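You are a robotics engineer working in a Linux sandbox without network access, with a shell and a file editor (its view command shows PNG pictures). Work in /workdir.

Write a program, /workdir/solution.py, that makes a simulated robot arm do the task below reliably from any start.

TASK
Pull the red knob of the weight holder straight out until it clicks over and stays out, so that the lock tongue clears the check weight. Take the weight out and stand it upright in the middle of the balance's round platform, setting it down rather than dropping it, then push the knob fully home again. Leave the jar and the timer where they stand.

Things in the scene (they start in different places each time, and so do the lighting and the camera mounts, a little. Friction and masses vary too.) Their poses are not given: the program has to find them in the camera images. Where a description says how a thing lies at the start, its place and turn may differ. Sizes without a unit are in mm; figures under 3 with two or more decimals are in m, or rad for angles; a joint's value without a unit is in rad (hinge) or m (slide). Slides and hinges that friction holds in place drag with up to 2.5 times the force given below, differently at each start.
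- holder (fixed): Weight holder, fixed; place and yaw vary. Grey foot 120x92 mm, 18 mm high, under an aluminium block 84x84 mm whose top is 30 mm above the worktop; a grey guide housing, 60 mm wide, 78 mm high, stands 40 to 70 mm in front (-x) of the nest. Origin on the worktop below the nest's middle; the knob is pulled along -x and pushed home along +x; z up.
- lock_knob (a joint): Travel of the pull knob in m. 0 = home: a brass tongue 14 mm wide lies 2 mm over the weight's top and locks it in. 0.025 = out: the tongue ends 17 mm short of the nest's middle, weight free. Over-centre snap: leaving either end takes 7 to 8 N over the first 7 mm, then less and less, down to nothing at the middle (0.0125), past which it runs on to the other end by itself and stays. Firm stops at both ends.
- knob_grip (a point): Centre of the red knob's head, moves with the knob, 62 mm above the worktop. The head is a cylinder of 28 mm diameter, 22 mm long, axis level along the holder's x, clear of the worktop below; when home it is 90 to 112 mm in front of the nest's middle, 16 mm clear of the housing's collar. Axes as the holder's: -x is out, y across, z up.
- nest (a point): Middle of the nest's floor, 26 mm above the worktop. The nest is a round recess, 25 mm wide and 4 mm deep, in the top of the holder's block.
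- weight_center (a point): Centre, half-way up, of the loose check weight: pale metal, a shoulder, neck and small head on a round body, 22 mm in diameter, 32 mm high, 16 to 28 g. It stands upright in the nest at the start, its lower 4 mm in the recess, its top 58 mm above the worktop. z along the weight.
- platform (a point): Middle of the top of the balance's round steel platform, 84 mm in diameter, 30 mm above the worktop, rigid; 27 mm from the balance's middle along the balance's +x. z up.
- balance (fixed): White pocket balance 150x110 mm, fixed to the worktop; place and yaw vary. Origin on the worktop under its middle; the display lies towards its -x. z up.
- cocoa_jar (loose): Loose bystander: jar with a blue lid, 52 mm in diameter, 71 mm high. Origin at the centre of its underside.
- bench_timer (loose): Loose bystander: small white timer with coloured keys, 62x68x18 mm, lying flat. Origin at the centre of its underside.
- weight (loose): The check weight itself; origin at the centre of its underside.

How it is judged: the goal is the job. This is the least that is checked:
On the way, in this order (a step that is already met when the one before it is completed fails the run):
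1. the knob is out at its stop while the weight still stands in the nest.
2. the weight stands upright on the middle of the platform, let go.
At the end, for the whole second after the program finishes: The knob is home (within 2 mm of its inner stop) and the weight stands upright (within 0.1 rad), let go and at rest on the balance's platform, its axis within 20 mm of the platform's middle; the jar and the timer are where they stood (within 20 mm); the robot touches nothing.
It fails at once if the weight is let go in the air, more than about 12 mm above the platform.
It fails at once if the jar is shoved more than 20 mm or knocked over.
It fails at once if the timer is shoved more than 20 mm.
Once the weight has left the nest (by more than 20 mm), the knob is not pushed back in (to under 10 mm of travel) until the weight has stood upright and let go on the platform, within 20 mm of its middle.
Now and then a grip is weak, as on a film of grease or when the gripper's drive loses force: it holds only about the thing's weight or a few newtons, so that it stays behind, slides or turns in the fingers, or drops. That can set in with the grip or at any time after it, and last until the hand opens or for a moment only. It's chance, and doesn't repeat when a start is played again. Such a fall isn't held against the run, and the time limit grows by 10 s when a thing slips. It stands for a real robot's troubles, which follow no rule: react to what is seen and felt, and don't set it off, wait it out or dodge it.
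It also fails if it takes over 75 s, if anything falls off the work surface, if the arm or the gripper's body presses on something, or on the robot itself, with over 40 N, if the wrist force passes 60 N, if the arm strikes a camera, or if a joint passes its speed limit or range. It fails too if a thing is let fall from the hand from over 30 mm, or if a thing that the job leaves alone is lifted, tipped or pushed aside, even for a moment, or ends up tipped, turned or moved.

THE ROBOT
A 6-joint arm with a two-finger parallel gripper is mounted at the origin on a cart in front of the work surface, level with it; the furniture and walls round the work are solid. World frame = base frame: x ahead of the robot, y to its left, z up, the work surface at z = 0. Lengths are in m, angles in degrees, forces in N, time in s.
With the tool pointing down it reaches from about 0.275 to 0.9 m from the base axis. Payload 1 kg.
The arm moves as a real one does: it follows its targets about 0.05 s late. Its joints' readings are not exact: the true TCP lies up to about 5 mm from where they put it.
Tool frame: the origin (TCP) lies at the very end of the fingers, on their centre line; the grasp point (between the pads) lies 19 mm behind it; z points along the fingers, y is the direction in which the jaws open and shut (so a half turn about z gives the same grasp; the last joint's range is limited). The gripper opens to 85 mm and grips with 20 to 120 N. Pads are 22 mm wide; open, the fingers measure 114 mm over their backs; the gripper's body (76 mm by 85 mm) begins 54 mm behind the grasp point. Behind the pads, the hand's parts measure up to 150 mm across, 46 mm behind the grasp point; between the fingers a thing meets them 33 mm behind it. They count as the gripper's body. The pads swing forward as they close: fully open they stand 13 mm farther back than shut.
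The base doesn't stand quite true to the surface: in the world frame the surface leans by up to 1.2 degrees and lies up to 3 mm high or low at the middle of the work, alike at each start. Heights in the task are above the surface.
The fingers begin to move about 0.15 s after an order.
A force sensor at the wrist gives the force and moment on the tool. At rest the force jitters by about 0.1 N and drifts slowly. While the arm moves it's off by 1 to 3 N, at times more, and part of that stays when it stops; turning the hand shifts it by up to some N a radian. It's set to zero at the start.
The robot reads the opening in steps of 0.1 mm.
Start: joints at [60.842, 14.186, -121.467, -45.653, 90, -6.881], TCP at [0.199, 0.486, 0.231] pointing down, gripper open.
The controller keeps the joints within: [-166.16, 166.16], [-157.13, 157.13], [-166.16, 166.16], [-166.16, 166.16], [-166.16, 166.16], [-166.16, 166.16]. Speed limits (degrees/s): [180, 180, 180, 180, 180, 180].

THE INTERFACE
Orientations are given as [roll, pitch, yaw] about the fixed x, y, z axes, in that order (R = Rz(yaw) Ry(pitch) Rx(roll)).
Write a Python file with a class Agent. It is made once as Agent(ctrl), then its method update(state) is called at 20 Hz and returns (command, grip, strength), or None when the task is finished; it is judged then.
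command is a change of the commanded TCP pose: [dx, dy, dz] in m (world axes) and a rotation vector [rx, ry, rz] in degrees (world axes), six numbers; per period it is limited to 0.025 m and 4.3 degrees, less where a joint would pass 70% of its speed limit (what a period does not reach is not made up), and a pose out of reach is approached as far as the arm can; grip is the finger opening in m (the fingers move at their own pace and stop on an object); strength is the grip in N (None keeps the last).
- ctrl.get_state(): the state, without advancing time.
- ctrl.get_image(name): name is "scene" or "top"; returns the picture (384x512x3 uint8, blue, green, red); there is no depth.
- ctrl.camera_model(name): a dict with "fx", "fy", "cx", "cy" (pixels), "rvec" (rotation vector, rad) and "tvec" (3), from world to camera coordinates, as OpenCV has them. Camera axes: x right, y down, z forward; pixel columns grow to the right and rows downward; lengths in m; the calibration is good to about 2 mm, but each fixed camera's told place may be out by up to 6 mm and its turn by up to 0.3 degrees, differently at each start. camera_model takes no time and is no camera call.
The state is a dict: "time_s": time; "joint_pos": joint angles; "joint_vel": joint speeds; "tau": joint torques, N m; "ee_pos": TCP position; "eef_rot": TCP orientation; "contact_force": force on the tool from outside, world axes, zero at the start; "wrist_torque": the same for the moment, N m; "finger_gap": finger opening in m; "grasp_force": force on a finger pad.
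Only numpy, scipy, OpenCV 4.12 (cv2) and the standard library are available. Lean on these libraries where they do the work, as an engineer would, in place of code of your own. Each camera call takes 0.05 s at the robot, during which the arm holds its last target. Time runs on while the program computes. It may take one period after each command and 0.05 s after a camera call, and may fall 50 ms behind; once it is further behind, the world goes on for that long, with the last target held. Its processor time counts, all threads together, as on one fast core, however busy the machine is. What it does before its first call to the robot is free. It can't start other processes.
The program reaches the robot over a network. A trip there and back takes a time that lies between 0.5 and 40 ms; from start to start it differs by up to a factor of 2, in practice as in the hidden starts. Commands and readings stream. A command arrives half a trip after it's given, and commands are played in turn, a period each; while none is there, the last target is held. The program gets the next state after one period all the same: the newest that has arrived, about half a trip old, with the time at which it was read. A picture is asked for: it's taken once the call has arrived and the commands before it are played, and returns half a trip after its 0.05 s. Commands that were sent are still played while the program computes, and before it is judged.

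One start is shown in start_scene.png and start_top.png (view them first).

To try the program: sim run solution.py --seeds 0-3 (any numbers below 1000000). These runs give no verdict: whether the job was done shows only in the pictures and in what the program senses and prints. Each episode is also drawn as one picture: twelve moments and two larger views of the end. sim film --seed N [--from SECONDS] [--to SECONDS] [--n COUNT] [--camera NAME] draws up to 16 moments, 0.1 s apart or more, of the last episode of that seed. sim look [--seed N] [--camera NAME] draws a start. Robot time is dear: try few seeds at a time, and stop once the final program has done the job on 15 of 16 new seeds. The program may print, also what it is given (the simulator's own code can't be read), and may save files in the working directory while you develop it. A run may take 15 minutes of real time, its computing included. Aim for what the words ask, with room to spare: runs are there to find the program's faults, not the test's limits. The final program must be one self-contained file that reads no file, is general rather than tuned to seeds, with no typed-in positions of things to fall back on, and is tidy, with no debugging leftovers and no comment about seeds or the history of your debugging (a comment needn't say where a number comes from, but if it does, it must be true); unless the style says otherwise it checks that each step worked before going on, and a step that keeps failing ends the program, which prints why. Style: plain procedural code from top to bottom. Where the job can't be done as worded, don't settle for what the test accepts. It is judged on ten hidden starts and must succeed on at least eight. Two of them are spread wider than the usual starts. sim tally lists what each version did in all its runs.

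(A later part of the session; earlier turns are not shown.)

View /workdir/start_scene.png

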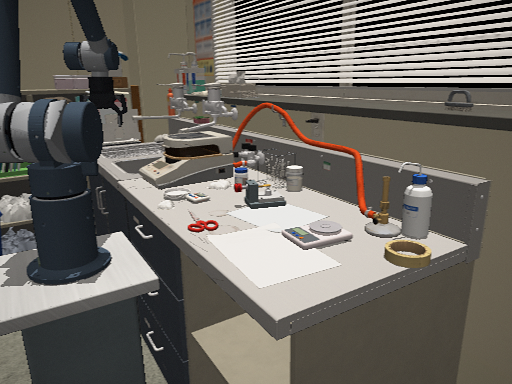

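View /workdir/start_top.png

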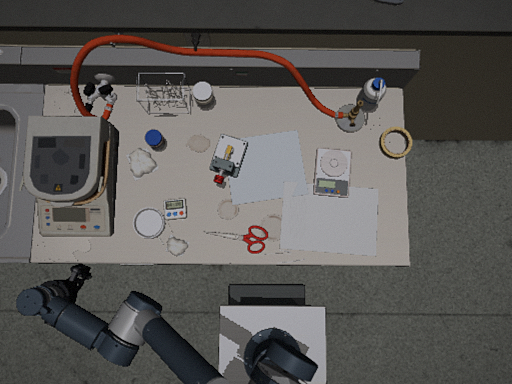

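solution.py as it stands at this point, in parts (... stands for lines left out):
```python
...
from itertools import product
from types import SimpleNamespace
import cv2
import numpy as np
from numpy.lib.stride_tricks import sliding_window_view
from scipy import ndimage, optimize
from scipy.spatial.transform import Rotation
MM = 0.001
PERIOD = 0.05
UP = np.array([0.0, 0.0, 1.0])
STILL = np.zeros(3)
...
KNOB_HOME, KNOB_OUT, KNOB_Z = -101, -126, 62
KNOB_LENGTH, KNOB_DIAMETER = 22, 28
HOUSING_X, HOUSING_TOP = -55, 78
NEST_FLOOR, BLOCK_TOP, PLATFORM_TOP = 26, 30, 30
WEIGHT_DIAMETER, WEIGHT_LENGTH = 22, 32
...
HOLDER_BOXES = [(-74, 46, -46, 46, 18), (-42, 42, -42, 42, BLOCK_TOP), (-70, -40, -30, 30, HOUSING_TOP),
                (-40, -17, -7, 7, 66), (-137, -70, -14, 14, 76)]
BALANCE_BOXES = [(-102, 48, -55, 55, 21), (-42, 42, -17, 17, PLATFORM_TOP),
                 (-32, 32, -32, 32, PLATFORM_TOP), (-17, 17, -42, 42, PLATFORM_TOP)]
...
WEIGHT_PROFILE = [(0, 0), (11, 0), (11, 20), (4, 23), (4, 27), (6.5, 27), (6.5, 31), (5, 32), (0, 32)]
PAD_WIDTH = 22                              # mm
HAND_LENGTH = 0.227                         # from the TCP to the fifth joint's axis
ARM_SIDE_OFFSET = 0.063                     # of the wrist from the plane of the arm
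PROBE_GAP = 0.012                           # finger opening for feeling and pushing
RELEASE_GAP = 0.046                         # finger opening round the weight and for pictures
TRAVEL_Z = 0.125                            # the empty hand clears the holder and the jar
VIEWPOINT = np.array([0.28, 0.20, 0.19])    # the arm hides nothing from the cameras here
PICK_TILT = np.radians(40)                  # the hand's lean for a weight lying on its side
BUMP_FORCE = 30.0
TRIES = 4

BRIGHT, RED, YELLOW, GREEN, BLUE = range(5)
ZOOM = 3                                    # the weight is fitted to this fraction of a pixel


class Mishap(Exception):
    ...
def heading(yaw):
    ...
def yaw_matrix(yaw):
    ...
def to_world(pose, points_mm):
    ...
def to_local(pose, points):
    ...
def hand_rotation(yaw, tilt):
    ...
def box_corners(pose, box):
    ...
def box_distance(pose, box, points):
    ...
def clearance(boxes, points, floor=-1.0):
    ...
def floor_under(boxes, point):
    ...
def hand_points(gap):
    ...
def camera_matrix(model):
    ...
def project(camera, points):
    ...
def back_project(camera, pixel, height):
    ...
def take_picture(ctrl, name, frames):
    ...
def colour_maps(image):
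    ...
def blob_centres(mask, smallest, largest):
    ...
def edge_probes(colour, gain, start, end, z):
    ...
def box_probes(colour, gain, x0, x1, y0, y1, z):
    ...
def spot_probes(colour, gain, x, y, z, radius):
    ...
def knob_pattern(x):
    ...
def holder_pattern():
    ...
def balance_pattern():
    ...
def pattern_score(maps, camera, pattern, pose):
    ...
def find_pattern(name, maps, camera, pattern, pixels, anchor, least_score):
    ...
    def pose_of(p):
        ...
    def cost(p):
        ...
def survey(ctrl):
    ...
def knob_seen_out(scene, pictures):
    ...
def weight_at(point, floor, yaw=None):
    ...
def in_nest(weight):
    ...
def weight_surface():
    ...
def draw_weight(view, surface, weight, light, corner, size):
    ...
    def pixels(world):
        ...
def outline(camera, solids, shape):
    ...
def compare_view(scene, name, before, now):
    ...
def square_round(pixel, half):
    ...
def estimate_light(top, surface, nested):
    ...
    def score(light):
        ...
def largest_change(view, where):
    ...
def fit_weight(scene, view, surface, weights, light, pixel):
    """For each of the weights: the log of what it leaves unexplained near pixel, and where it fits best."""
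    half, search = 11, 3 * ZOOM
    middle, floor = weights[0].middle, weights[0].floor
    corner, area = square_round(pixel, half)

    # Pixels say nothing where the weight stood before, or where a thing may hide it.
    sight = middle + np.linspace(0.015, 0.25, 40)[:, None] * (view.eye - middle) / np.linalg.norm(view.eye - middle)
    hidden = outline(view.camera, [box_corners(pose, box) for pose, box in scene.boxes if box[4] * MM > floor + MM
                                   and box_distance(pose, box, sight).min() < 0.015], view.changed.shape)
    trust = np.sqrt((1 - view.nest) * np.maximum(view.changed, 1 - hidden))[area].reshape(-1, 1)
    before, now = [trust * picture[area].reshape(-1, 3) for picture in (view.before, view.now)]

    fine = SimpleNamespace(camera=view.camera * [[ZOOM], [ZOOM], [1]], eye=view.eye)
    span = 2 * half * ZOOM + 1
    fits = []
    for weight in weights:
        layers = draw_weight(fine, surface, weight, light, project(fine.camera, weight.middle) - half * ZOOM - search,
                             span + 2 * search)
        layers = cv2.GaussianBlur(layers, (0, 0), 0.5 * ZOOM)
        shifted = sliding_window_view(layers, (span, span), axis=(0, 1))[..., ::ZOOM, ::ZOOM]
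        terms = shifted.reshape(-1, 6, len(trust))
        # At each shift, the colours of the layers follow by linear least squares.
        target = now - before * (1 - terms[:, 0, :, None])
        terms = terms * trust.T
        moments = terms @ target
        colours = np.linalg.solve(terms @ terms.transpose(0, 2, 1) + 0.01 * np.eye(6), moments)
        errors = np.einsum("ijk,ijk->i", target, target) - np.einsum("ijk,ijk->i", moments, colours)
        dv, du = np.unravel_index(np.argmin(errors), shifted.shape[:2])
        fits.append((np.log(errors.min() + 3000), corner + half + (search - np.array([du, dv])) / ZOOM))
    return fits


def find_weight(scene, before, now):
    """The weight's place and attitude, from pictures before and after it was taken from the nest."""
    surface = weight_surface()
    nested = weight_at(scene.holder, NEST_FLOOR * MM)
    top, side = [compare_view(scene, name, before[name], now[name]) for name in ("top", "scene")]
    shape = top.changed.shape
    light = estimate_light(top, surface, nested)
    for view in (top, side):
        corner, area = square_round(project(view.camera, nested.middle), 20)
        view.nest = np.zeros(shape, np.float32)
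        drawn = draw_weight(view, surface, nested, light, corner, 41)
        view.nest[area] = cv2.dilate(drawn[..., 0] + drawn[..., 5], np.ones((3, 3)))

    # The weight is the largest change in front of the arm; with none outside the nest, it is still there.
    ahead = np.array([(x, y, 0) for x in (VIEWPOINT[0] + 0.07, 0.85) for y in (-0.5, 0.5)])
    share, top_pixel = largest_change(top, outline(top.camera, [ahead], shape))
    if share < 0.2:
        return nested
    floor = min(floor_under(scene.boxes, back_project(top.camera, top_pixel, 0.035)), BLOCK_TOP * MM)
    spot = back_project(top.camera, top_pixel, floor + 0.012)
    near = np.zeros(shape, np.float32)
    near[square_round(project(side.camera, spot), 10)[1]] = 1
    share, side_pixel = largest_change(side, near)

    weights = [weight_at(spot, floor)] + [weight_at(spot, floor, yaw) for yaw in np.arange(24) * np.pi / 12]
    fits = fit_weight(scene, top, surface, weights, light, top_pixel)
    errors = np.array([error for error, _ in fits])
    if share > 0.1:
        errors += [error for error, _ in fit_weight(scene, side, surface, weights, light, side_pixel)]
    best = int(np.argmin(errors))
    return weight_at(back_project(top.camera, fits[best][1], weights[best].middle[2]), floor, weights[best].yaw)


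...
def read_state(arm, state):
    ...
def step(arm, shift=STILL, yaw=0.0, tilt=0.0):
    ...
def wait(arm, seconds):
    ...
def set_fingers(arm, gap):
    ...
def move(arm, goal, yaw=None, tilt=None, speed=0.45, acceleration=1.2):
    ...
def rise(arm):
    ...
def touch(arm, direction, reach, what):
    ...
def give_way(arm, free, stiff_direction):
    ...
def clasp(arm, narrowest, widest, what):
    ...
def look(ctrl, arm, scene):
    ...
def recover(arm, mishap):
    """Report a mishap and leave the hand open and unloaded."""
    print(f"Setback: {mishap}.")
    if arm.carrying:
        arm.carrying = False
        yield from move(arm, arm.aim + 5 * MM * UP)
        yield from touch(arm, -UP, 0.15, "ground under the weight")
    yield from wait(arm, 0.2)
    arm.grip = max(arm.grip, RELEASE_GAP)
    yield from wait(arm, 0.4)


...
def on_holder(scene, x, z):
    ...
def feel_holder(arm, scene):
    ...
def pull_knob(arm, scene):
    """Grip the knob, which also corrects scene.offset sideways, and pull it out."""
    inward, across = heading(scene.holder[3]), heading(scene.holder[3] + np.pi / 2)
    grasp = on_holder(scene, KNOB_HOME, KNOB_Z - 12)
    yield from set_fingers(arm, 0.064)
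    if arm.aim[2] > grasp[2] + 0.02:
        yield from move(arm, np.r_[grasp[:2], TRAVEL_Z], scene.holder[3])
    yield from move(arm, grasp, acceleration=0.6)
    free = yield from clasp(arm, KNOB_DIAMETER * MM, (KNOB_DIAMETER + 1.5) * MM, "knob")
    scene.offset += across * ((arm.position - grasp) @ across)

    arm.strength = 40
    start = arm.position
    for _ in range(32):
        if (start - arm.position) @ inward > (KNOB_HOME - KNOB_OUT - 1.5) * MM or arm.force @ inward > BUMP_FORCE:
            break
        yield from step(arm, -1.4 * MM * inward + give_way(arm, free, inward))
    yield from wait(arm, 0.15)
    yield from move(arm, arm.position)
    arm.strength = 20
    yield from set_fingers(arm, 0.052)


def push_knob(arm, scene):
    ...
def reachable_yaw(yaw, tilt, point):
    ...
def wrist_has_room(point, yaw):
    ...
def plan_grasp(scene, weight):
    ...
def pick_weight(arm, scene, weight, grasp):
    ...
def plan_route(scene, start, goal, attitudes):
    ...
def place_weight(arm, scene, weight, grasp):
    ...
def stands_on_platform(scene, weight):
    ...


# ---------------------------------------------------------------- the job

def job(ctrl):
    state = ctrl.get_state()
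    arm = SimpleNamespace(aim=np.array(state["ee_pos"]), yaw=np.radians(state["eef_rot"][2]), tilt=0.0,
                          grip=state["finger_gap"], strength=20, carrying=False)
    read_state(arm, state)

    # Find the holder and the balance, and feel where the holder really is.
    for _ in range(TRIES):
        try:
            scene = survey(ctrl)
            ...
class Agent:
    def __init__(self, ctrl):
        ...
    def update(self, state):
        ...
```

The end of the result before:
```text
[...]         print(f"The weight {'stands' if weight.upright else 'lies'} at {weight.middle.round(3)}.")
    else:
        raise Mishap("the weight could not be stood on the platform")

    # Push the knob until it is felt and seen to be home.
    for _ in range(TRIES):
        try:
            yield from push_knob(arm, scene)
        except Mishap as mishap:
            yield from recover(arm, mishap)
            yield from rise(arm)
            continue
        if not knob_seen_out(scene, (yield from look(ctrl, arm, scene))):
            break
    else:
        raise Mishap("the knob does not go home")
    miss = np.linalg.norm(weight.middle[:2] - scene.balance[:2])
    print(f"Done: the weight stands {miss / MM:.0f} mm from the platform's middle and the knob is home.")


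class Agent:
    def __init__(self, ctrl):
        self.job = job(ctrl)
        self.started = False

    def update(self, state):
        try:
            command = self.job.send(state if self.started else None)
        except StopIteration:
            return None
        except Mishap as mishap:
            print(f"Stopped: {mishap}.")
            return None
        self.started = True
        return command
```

```bash
cd /workdir; python3 - <<'E'
s=open('solution.py').read()
s=s.replace("    arm.grip = max(arm.grip, RELEASE_GAP)\n","    arm.grip, arm.strength = max(arm.grip, RELEASE_GAP), LIGHT_GRIP\n")
s=s.replace("arm.strength = 40","arm.strength = FIRM_GRIP").replace("arm.strength = 20","arm.strength = LIGHT_GRIP").replace("strength=20,","strength=LIGHT_GRIP,")
s=s.replace("BUMP_FORCE = 30.0\n","LIGHT_GRIP, FIRM_GRIP = 20.0, 40.0          # N\nBUMP_FORCE = 30.0                           # N\n")
open('solution.py','w').write(s)
E
python3 dev/o.py r_ | cut -c1-90
```

View /workdir/dev/z.png

```text
     up 10.33 lying 11.50 yaw 15 opp 11.93 light [-0.15  0.15] [-0.3 -0.7]
     up 10.72 lying 11.59 yaw 225 opp 11.69 light [-0.15  0.15] [ 0.7 -1. ]
0 dev/r_507_-246_3.pkl0 UP [0.5977 0.1606 0.046 ] 3.2 mm t1.60
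1 dev/r_507_-281_2.pkl0 UP [ 0.5079 -0.2815  0.042 ] 437.9 mm t0.20
     up 10.25 lying 11.44 yaw 15 opp 11.75 light [-0.15  0.15] [-0.3 -1.3]
     up 9.93 lying 11.75 yaw 240 opp 11.81 light [-0.15  0.15] [ 0.3 -1.3]
2 dev/r_507_-281_2.pkl1 UP [0.6272 0.1421 0.046 ] 3.0 mm t1.20
     up 10.50 lying 9.94 yaw 255 opp 10.54 light [-0. -0.] [0.3 0. ]
     up 11.77 lying 10.74 yaw 75 opp 11.02 light [-0. -0.] [ 0.  -0.3]
3 dev/r_554_194_1.pkl0 LIE 255 [ 0.6194 -0.047   0.011 ] 90.0 mm t1.02
     up 10.55 lying 11.51 yaw 330 opp 11.91 light [-0. -0.] [ 0.7 -1. ]
     up 10.65 lying 11.91 yaw 225 opp 11.95 light [-0. -0.] [-0.3 -1.7]
4 dev/r_554_194_1.pkl1 UP [ 0.627  -0.1352  0.046 ] 1.4 mm t0.90
     up 11.39 lying 10.30 yaw 195 opp 11.03 light [-0.    0.15] [0.3 1.3]
     up 10.23 lying 9.58 yaw 210 opp 10.19 light [-0.    0.15] [-0.3  2.7]
5 dev/r_574_40_1.pkl0 LIE 195 [ 0.5433 -0.0952  0.011 ] 66.5 mm t1.50
     up 11.85 lying 10.67 yaw 105 opp 11.76 light [-0.    0.15] [-0.7 -0.3]
     up 12.35 lying 10.26 yaw 105 opp 11.33 light [-0.    0.15] [-1.  -1.3]
6 dev/r_574_40_1.pkl1 LIE 105 [ 0.5693 -0.1552  0.041 ] 5.3 mm t1.14
     up 10.65 lying 11.44 yaw 0 opp 11.58 light [-0.    0.15] [ 1.3 -0.3]
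     up 10.44 lying 11.41 yaw 225 opp 11.48 light [-0.    0.15] [ 0.3 -1. ]
7 dev/r_574_40_1.pkl2 UP [ 0.5747 -0.1519  0.046 ] 2.1 mm t1.30
     up 10.47 lying 11.47 yaw 300 opp 11.50 light [-0.6  -0.45] [ 0.3 -1.7]
     up 11.13 lying 10.91 yaw 45 opp 10.96 light [-0.6  -0.45] [ 1. -3.]
8 dev/r_582_57_1.pkl0 UP [ 0.5602 -0.071   0.016 ] 175.2 mm t1.31
     up 11.23 lying 12.21 yaw 225 opp 12.53 light [-0.6  -0.45] [-0.7 -2.7]
     up 11.83 lying 11.67 yaw 225 opp 11.89 light [-0.6  -0.45] [ 0.3 -0.7]
9 dev/r_582_57_1.pkl1 UP [ 0.5312 -0.2463  0.046 ] 2.5 mm t1.25
10 dev/r_657_165_2.pkl0 UP [0.6571 0.1659 0.042 ] 308.1 mm t0.23
     up 10.21 lying 11.07 yaw 315 opp 11.59 light [-0.15 -0.  ] [ 0.3 -1.7]
     up 10.98 lying 12.12 yaw 45 opp 12.24 light [-0.15 -0.  ] [ 0.3 -1.3]
11 dev/r_657_165_2.pkl1 UP [ 0.5691 -0.1313  0.046 ] 1.8 mm t1.23
     up 10.44 lying 10.16 yaw 270 opp 10.58 light [-0.   0.3] [1.3 0. ]
     up 12.85 lying 10.78 yaw 270 opp 11.93 light [-0.   0.3] [ 1.3 -0.7]
12 dev/r_665_221_3.pkl0 LIE 270 [ 0.6087 -0.0299  0.011 ] 142.9 mm t1.38
     up 10.14 lying 11.51 yaw 315 opp 11.88 light [-0.   0.3] [ 1.7 -1.3]
     up 11.30 lying 12.32 yaw 225 opp 12.42 light [-0.   0.3] [ 1. -2.]
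13 dev/r_665_221_3.pkl1 UP [ 0.5634 -0.1627  0.046 ] 2.9 mm t1.47
     up 10.76 lying 11.40 yaw 60 opp 11.61 light [0.3  0.15] [-0.3 -1. ]
     up 10.60 lying 10.97 yaw 120 opp 11.13 light [0.3  0.15] [-0.3  0. ]
14 dev/r_693_-90_3.pkl0 UP [0.5506 0.1919 0.046 ] 3.6 mm t1.47
     up 11.98 lying 10.77 yaw 75 opp 12.18 light [-0.3 -0. ] [-1. -2.]
     up 12.00 lying 10.85 yaw 75 opp 10.87 light [-0.3 -0. ] [1.3 2.3]
15 dev/r_699_-27_1.pkl0 LIE 75 [0.7255 0.0839 0.011 ] 144.0 mm t1.09
     up 12.15 lying 10.80 yaw 270 opp 12.34 light [-0.3 -0. ] [ 0.3 -1.7]
     up 12.03 lying 11.04 yaw 270 opp 11.38 light [-0.3 -0. ] [ 1.3 -0.3]
16 dev/r_699_-27_1.pkl1 LIE 270 [0.6599 0.2079 0.041 ] 3.8 mm t1.15
     up 10.50 lying 11.88 yaw 30 opp 12.30 light [-0.3 -0. ] [-0.3 -1.7]
     up 10.49 lying 11.15 yaw 45 opp 11.39 light [-0.3 -0. ] [ 0.3 -1. ]
17 dev/r_699_-27_1.pkl2 UP [0.6585 0.2092 0.046 ] 1.9 mm t1.28
```

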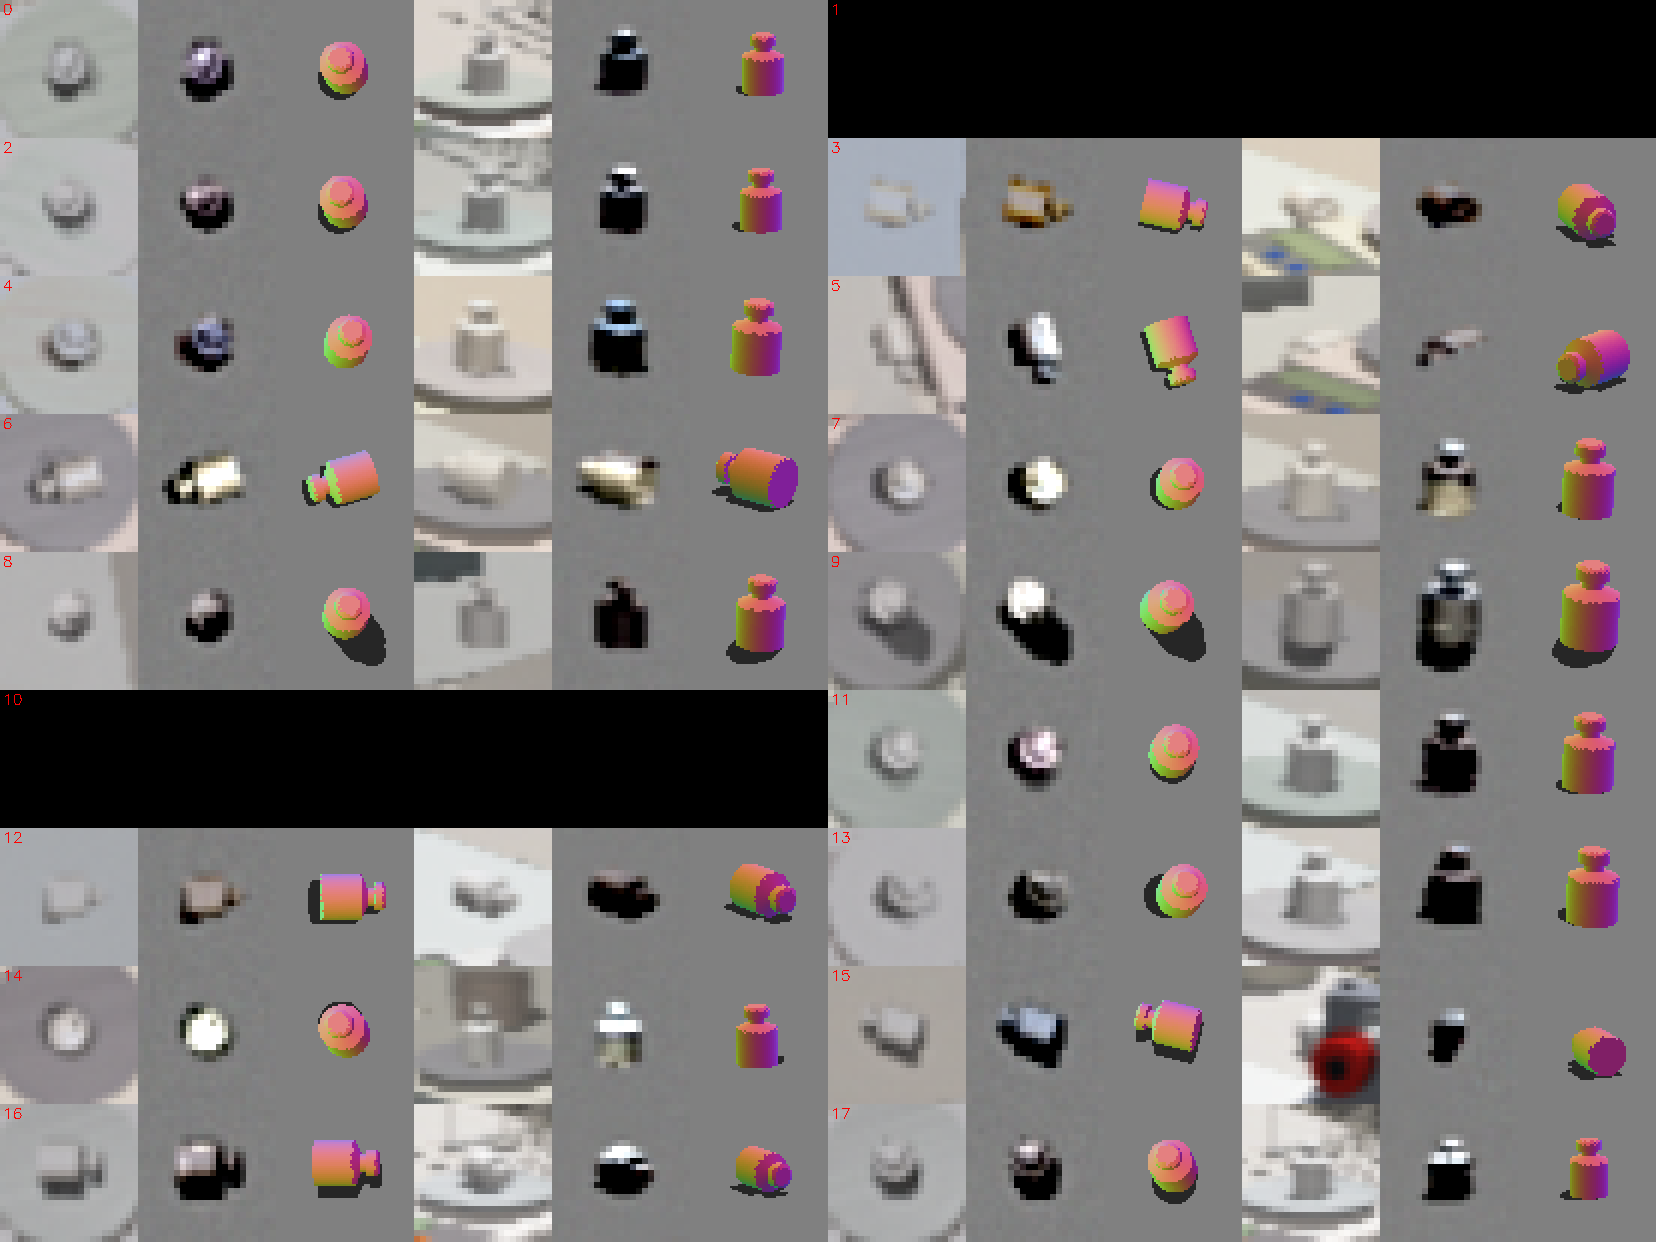

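```bash
cd /workdir; python3 - <<'E'
s=open('solution.py').read()
s=s.replace("    half, search = 11, 3 * ZOOM\n","    half = 11\n")
s=s.replace("    for weight in weights:\n        layers","    for weight in weights:\n        search = (6 if weight.upright else 3) * ZOOM    # a long shadow draws pixel off the weight\n        layers")
s=s.replace("    best = int(np.argmin(errors))\n","    errors[0] -= 0.2                        # in doubt it stands, as it mostly does\n    best = int(np.argmin(errors))\n")
open('solution.py','w').write(s)
E
python3 dev/o.py | cut -c1-80 | grep -B2 -E "582_57|LIE"; sim run solution.py --seeds 100-103
```

```text
0 dev/d_-143.pkl UP [ 0.6343 -0.0385  0.016 ] 108.3 mm t3.39
     up 10.88 lying 10.22 yaw 315 opp 11.05 light [-0.15 -0.  ] [ 0.7 -0.7]
1 dev/d_-223.pkl LIE 315 [ 0.5317 -0.1179  0.011 ] 183.2 mm t1.08
--
     up 10.50 lying 9.94 yaw 255 opp 10.54 light [-0. -0.] [0.3 0. ]
     up 11.71 lying 10.74 yaw 75 opp 11.02 light [-0. -0.] [ 0.  -0.3]
5 dev/r_554_194_1.pkl0 LIE 255 [ 0.6194 -0.047   0.011 ] 90.0 mm t1.26
--
     up 11.39 lying 10.30 yaw 195 opp 11.03 light [-0.    0.15] [0.3 1.3]
     up 10.01 lying 9.58 yaw 210 opp 10.19 light [-0.    0.15] [-0.3  2.7]
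7 dev/r_574_40_1.pkl0 LIE 195 [ 0.5433 -0.0952  0.011 ] 66.5 mm t5.33
     up 11.85 lying 10.67 yaw 105 opp 11.76 light [-0.    0.15] [-0.7 -0.3]
     up 12.27 lying 10.26 yaw 105 opp 11.33 light [-0.    0.15] [-1.  -1.3]
8 dev/r_574_40_1.pkl1 LIE 105 [ 0.5693 -0.1552  0.041 ] 5.3 mm t2.06
--
     up 10.47 lying 11.47 yaw 300 opp 11.50 light [-0.6  -0.45] [ 0.3 -1.7]
     up 11.13 lying 10.91 yaw 45 opp 10.96 light [-0.6  -0.45] [ 1. -3.]
10 dev/r_582_57_1.pkl0 UP [ 0.5602 -0.071   0.016 ] 175.2 mm t1.66
     up 11.23 lying 12.21 yaw 225 opp 12.53 light [-0.6  -0.45] [-0.7 -2.7]
     up 11.83 lying 11.67 yaw 225 opp 11.89 light [-0.6  -0.45] [ 0.3 -0.7]
11 dev/r_582_57_1.pkl1 UP [ 0.5312 -0.2463  0.046 ] 2.5 mm t2.56
--
     up 10.44 lying 10.16 yaw 270 opp 10.58 light [-0.   0.3] [1.3 0. ]
     up 12.85 lying 10.78 yaw 270 opp 11.93 light [-0.   0.3] [ 1.3 -0.7]
14 dev/r_665_221_3.pkl0 LIE 270 [ 0.6087 -0.0299  0.011 ] 142.9 mm t2.03
--
     up 11.98 lying 10.77 yaw 75 opp 12.18 light [-0.3 -0. ] [-1. -2.]
     up 11.97 lying 10.85 yaw 75 opp 10.87 light [-0.3 -0. ] [1.3 2.3]
17 dev/r_699_-27_1.pkl0 LIE 75 [0.7255 0.0839 0.011 ] 144.0 mm t2.42
     up 12.15 lying 10.80 yaw 270 opp 12.34 light [-0.3 -0. ] [ 0.3 -1.7]
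     up 12.03 lying 11.04 yaw 270 opp 11.38 light [-0.3 -0. ] [ 1.3 -0.3]
18 dev/r_699_-27_1.pkl1 LIE 270 [0.6599 0.2079 0.041 ] 3.8 mm t2.31
seed 100: ran (35.46 s, 0.83 s of it while the program computed)
  peaks (forces smoothed over 0.04 s; joint_speed as a share of its limit): {'wrist_N': 17.9, 'joint_speed': 0.3}
  printed:
    Done: the weight stands 3 mm from the platform's middle and the knob is home.
seed 101: ran (36.21 s, 0.62 s of it while the program computed)
  peaks (forces smoothed over 0.04 s; joint_speed as a share of its limit): {'wrist_N': 21.35, 'joint_speed': 0.36}
  printed:
    Done: the weight stands 3 mm from the platform's middle and the knob is home.
seed 102: ran (43.03 s, 0.7 s of it while the program computed)
  peaks (forces smoothed over 0.04 s; joint_speed as a share of its limit): {'wrist_N': 18.95, 'joint_speed': 0.34}
  printed:
    Setback: the weight slipped out of the fingers.
    The weight stands at [0.633 0.141 0.042].
    Done: the weight stands 3 mm from the platform's middle and the knob is home.
seed 103: ran (36.05 s, 0.7 s of it while the program computed)
  peaks (forces smoothed over 0.04 s; joint_speed as a share of its limit): {'wrist_N': 17.32, 'joint_speed': 0.34}
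  printed:
    Done: the weight stands 4 mm from the platform's middle and the knob is home.
seed 100 drawn, picture: /workdir/pics/film_28_100.png
seed 101 drawn, picture: /workdir/pics/film_28_101.png
seed 102 drawn, picture: /workdir/pics/film_28_102.png
seed 103 drawn, picture: /workdir/pics/film_28_103.png
4 run
```

```bash
cd /workdir; for r in 104-107 108-111 112-115; do sim run solution.py --seeds $r | grep -v -E "printed:|drawn"; done; sim tally | tail -4; ls pics/film_*_1[01][0-9].png; python3 - <<'E'
import cv2,glob,numpy as np
fs=sorted(glob.glob('pics/film_*_1[01][0-9].png'),key=lambda f:f[-7:])
T=[]
for f in fs:
    im=cv2.imread(f);t=np.hstack([im[800:960,190:470],im[870:1030,840:1080]]);t=cv2.resize(t,None,fx=1.8,fy=1.8,interpolation=cv2.INTER_CUBIC);cv2.putText(t,f[-7:-4],(4,20),0,.7,(0,0,255),2);T.append(t)
for k in(0,1): cv2.imwrite('dev/e%d.png'%k,np.vstack([np.hstack(T[i:i+2]) for i in range(8*k,8*k+8,2)]))
E
```

View /workdir/dev/e0.png

View /workdir/dev/e1.png

```text
seed 104: ran (35.24 s, 0.61 s of it while the program computed)
  peaks (forces smoothed over 0.04 s; joint_speed as a share of its limit): {'wrist_N': 19.01, 'joint_speed': 0.32}
    Done: the weight stands 1 mm from the platform's middle and the knob is home.
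seed 105: ran (42.39 s, 0.54 s of it while the program computed)
  peaks (forces smoothed over 0.04 s; joint_speed as a share of its limit): {'wrist_N': 17.49, 'joint_speed': 0.3}
    Setback: the weight slipped out of the fingers.
    The weight stands at [0.568 0.113 0.042].
    Done: the weight stands 2 mm from the platform's middle and the knob is home.
seed 106: ran (40.29 s, 0.47 s of it while the program computed)
  peaks (forces smoothed over 0.04 s; joint_speed as a share of its limit): {'wrist_N': 19.88, 'joint_speed': 0.42}
    Done: the weight stands 3 mm from the platform's middle and the knob is home.
seed 107: ran (35.48 s, 0.68 s of it while the program computed)
  peaks (forces smoothed over 0.04 s; joint_speed as a share of its limit): {'wrist_N': 20.73, 'joint_speed': 0.31}
    Done: the weight stands 2 mm from the platform's middle and the knob is home.
4 run
seed 108: ran (36.94 s, 0.44 s of it while the program computed)
  peaks (forces smoothed over 0.04 s; joint_speed as a share of its limit): {'wrist_N': 18.58, 'joint_speed': 0.36}
    Done: the weight stands 2 mm from the platform's middle and the knob is home.
seed 109: ran (39.0 s, 0.57 s of it while the program computed)
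  peaks (forces smoothed over 0.04 s; joint_speed as a share of its limit): {'wrist_N': 15.98, 'joint_speed': 0.39}
    Done: the weight stands 3 mm from the platform's middle and the knob is home.
seed 110: ran (35.85 s, 0.59 s of it while the program computed)
  peaks (forces smoothed over 0.04 s; joint_speed as a share of its limit): {'wrist_N': 21.24, 'joint_speed': 0.4}
    Done: the weight stands 3 mm from the platform's middle and the knob is home.
seed 111: ran (36.64 s, 0.63 s of it while the program computed)
  peaks (forces smoothed over 0.04 s; joint_speed as a share of its limit): {'wrist_N': 20.91, 'joint_speed': 0.37}
    Done: the weight stands 4 mm from the platform's middle and the knob is home.
4 run
seed 112: ran (35.01 s, 0.64 s of it while the program computed)
  peaks (forces smoothed over 0.04 s; joint_speed as a share of its limit): {'wrist_N': 18.87, 'joint_speed': 0.33}
    Done: the weight stands 5 mm from the platform's middle and the knob is home.
seed 113: ran (35.39 s, 0.67 s of it while the program computed)
  peaks (forces smoothed over 0.04 s; joint_speed as a share of its limit): {'wrist_N': 18.67, 'joint_speed': 0.31}
    Done: the weight stands 2 mm from the platform's middle and the knob is home.
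seed 114: ran (38.88 s, 0.53 s of it while the program computed)
  peaks (forces smoothed over 0.04 s; joint_speed as a share of its limit): {'wrist_N': 19.64, 'joint_speed': 0.4}
    Done: the weight stands 3 mm from the platform's middle and the knob is home.
seed 115: ran (40.05 s, 0.46 s of it while the program computed)
  peaks (forces smoothed over 0.04 s; joint_speed as a share of its limit): {'wrist_N': 19.42, 'joint_speed': 0.48}
    Done: the weight stands 3 mm from the platform's middle and the knob is home.
4 run
version 5, dev/w1.py: 3 runs, on seeds 8-10; peak wrist force 20 N, highest fall 33 mm, largest shift of a thing to be left alone 0 mm
version 6, dev/w2.py: 2 runs, on seeds 12-13; peak wrist force 20 N, highest fall 6 mm, largest shift of a thing to be left alone 0 mm
version 7, dev/w3.py: 3 runs, on seeds 14-16; peak wrist force 21 N, highest fall 38 mm, largest shift of a thing to be left alone 0 mm
version 8, solution.py as it stands: 16 runs, on seeds 100-115; peak wrist force 21 N, highest fall 0 mm, largest shift of a thing to be left alone 0 mm
pics/film_28_100.png
pics/film_28_101.png
pics/film_28_102.png
pics/film_28_103.png
pics/film_32_104.png
pics/film_32_105.png
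pics/film_32_106.png
pics/film_32_107.png
pics/film_36_108.png
pics/film_36_109.png
pics/film_36_110.png
pics/film_36_111.png
pics/film_40_112.png
pics/film_40_113.png
pics/film_40_114.png
pics/film_40_115.png
```

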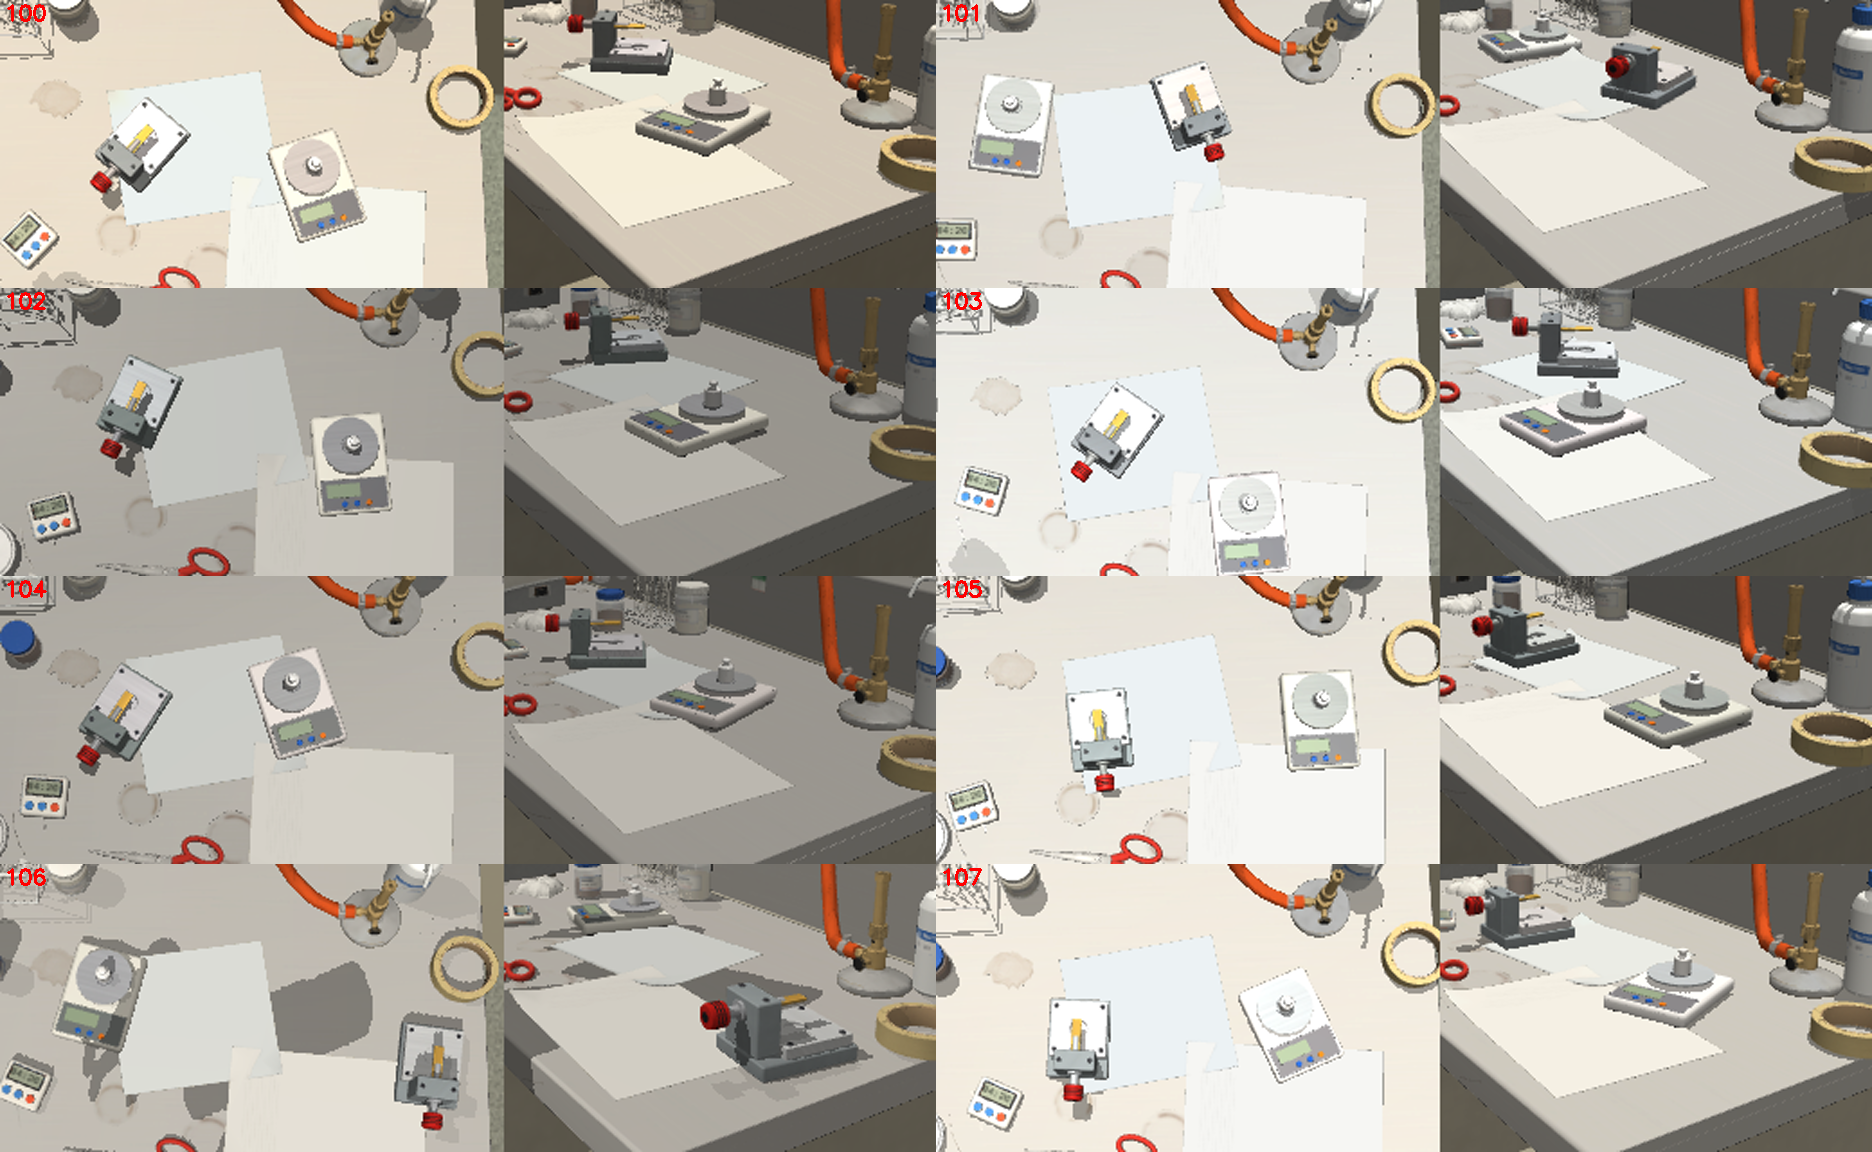

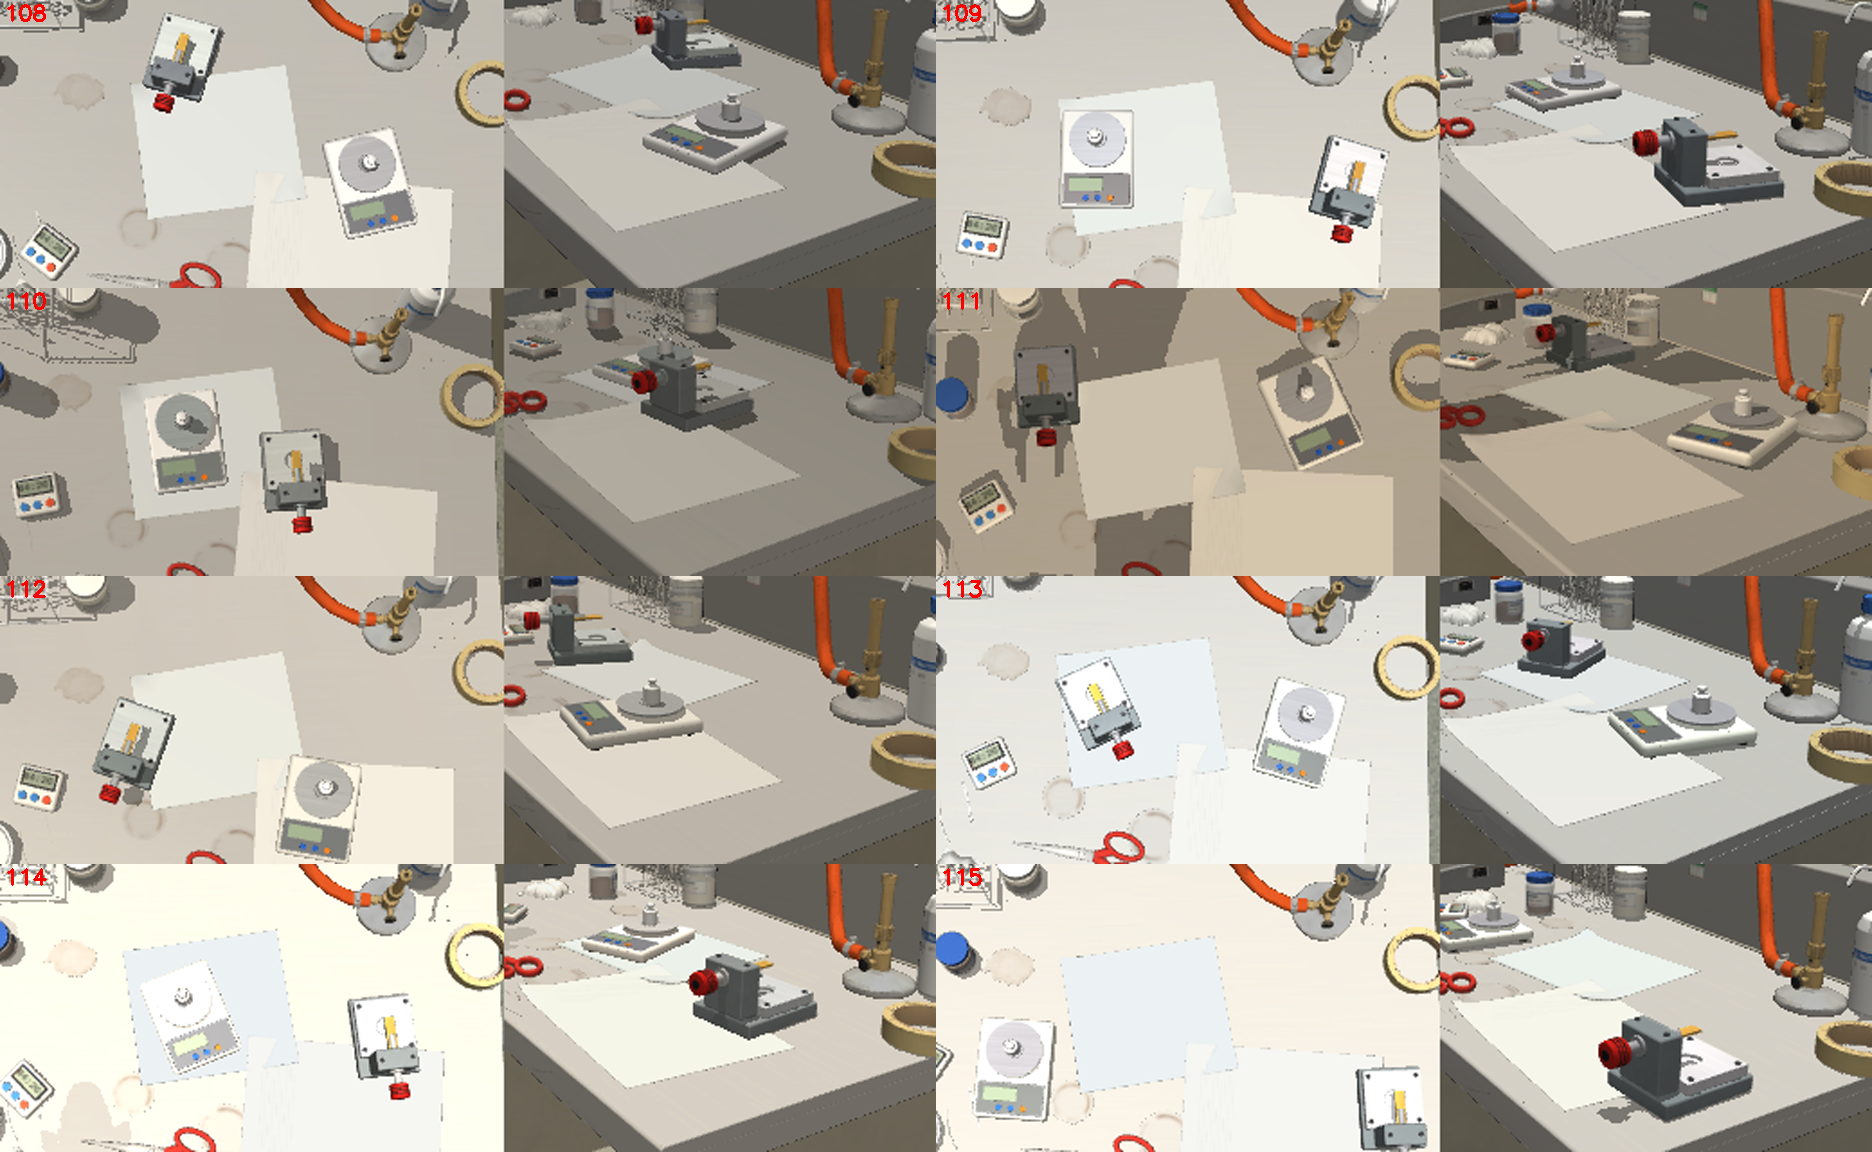

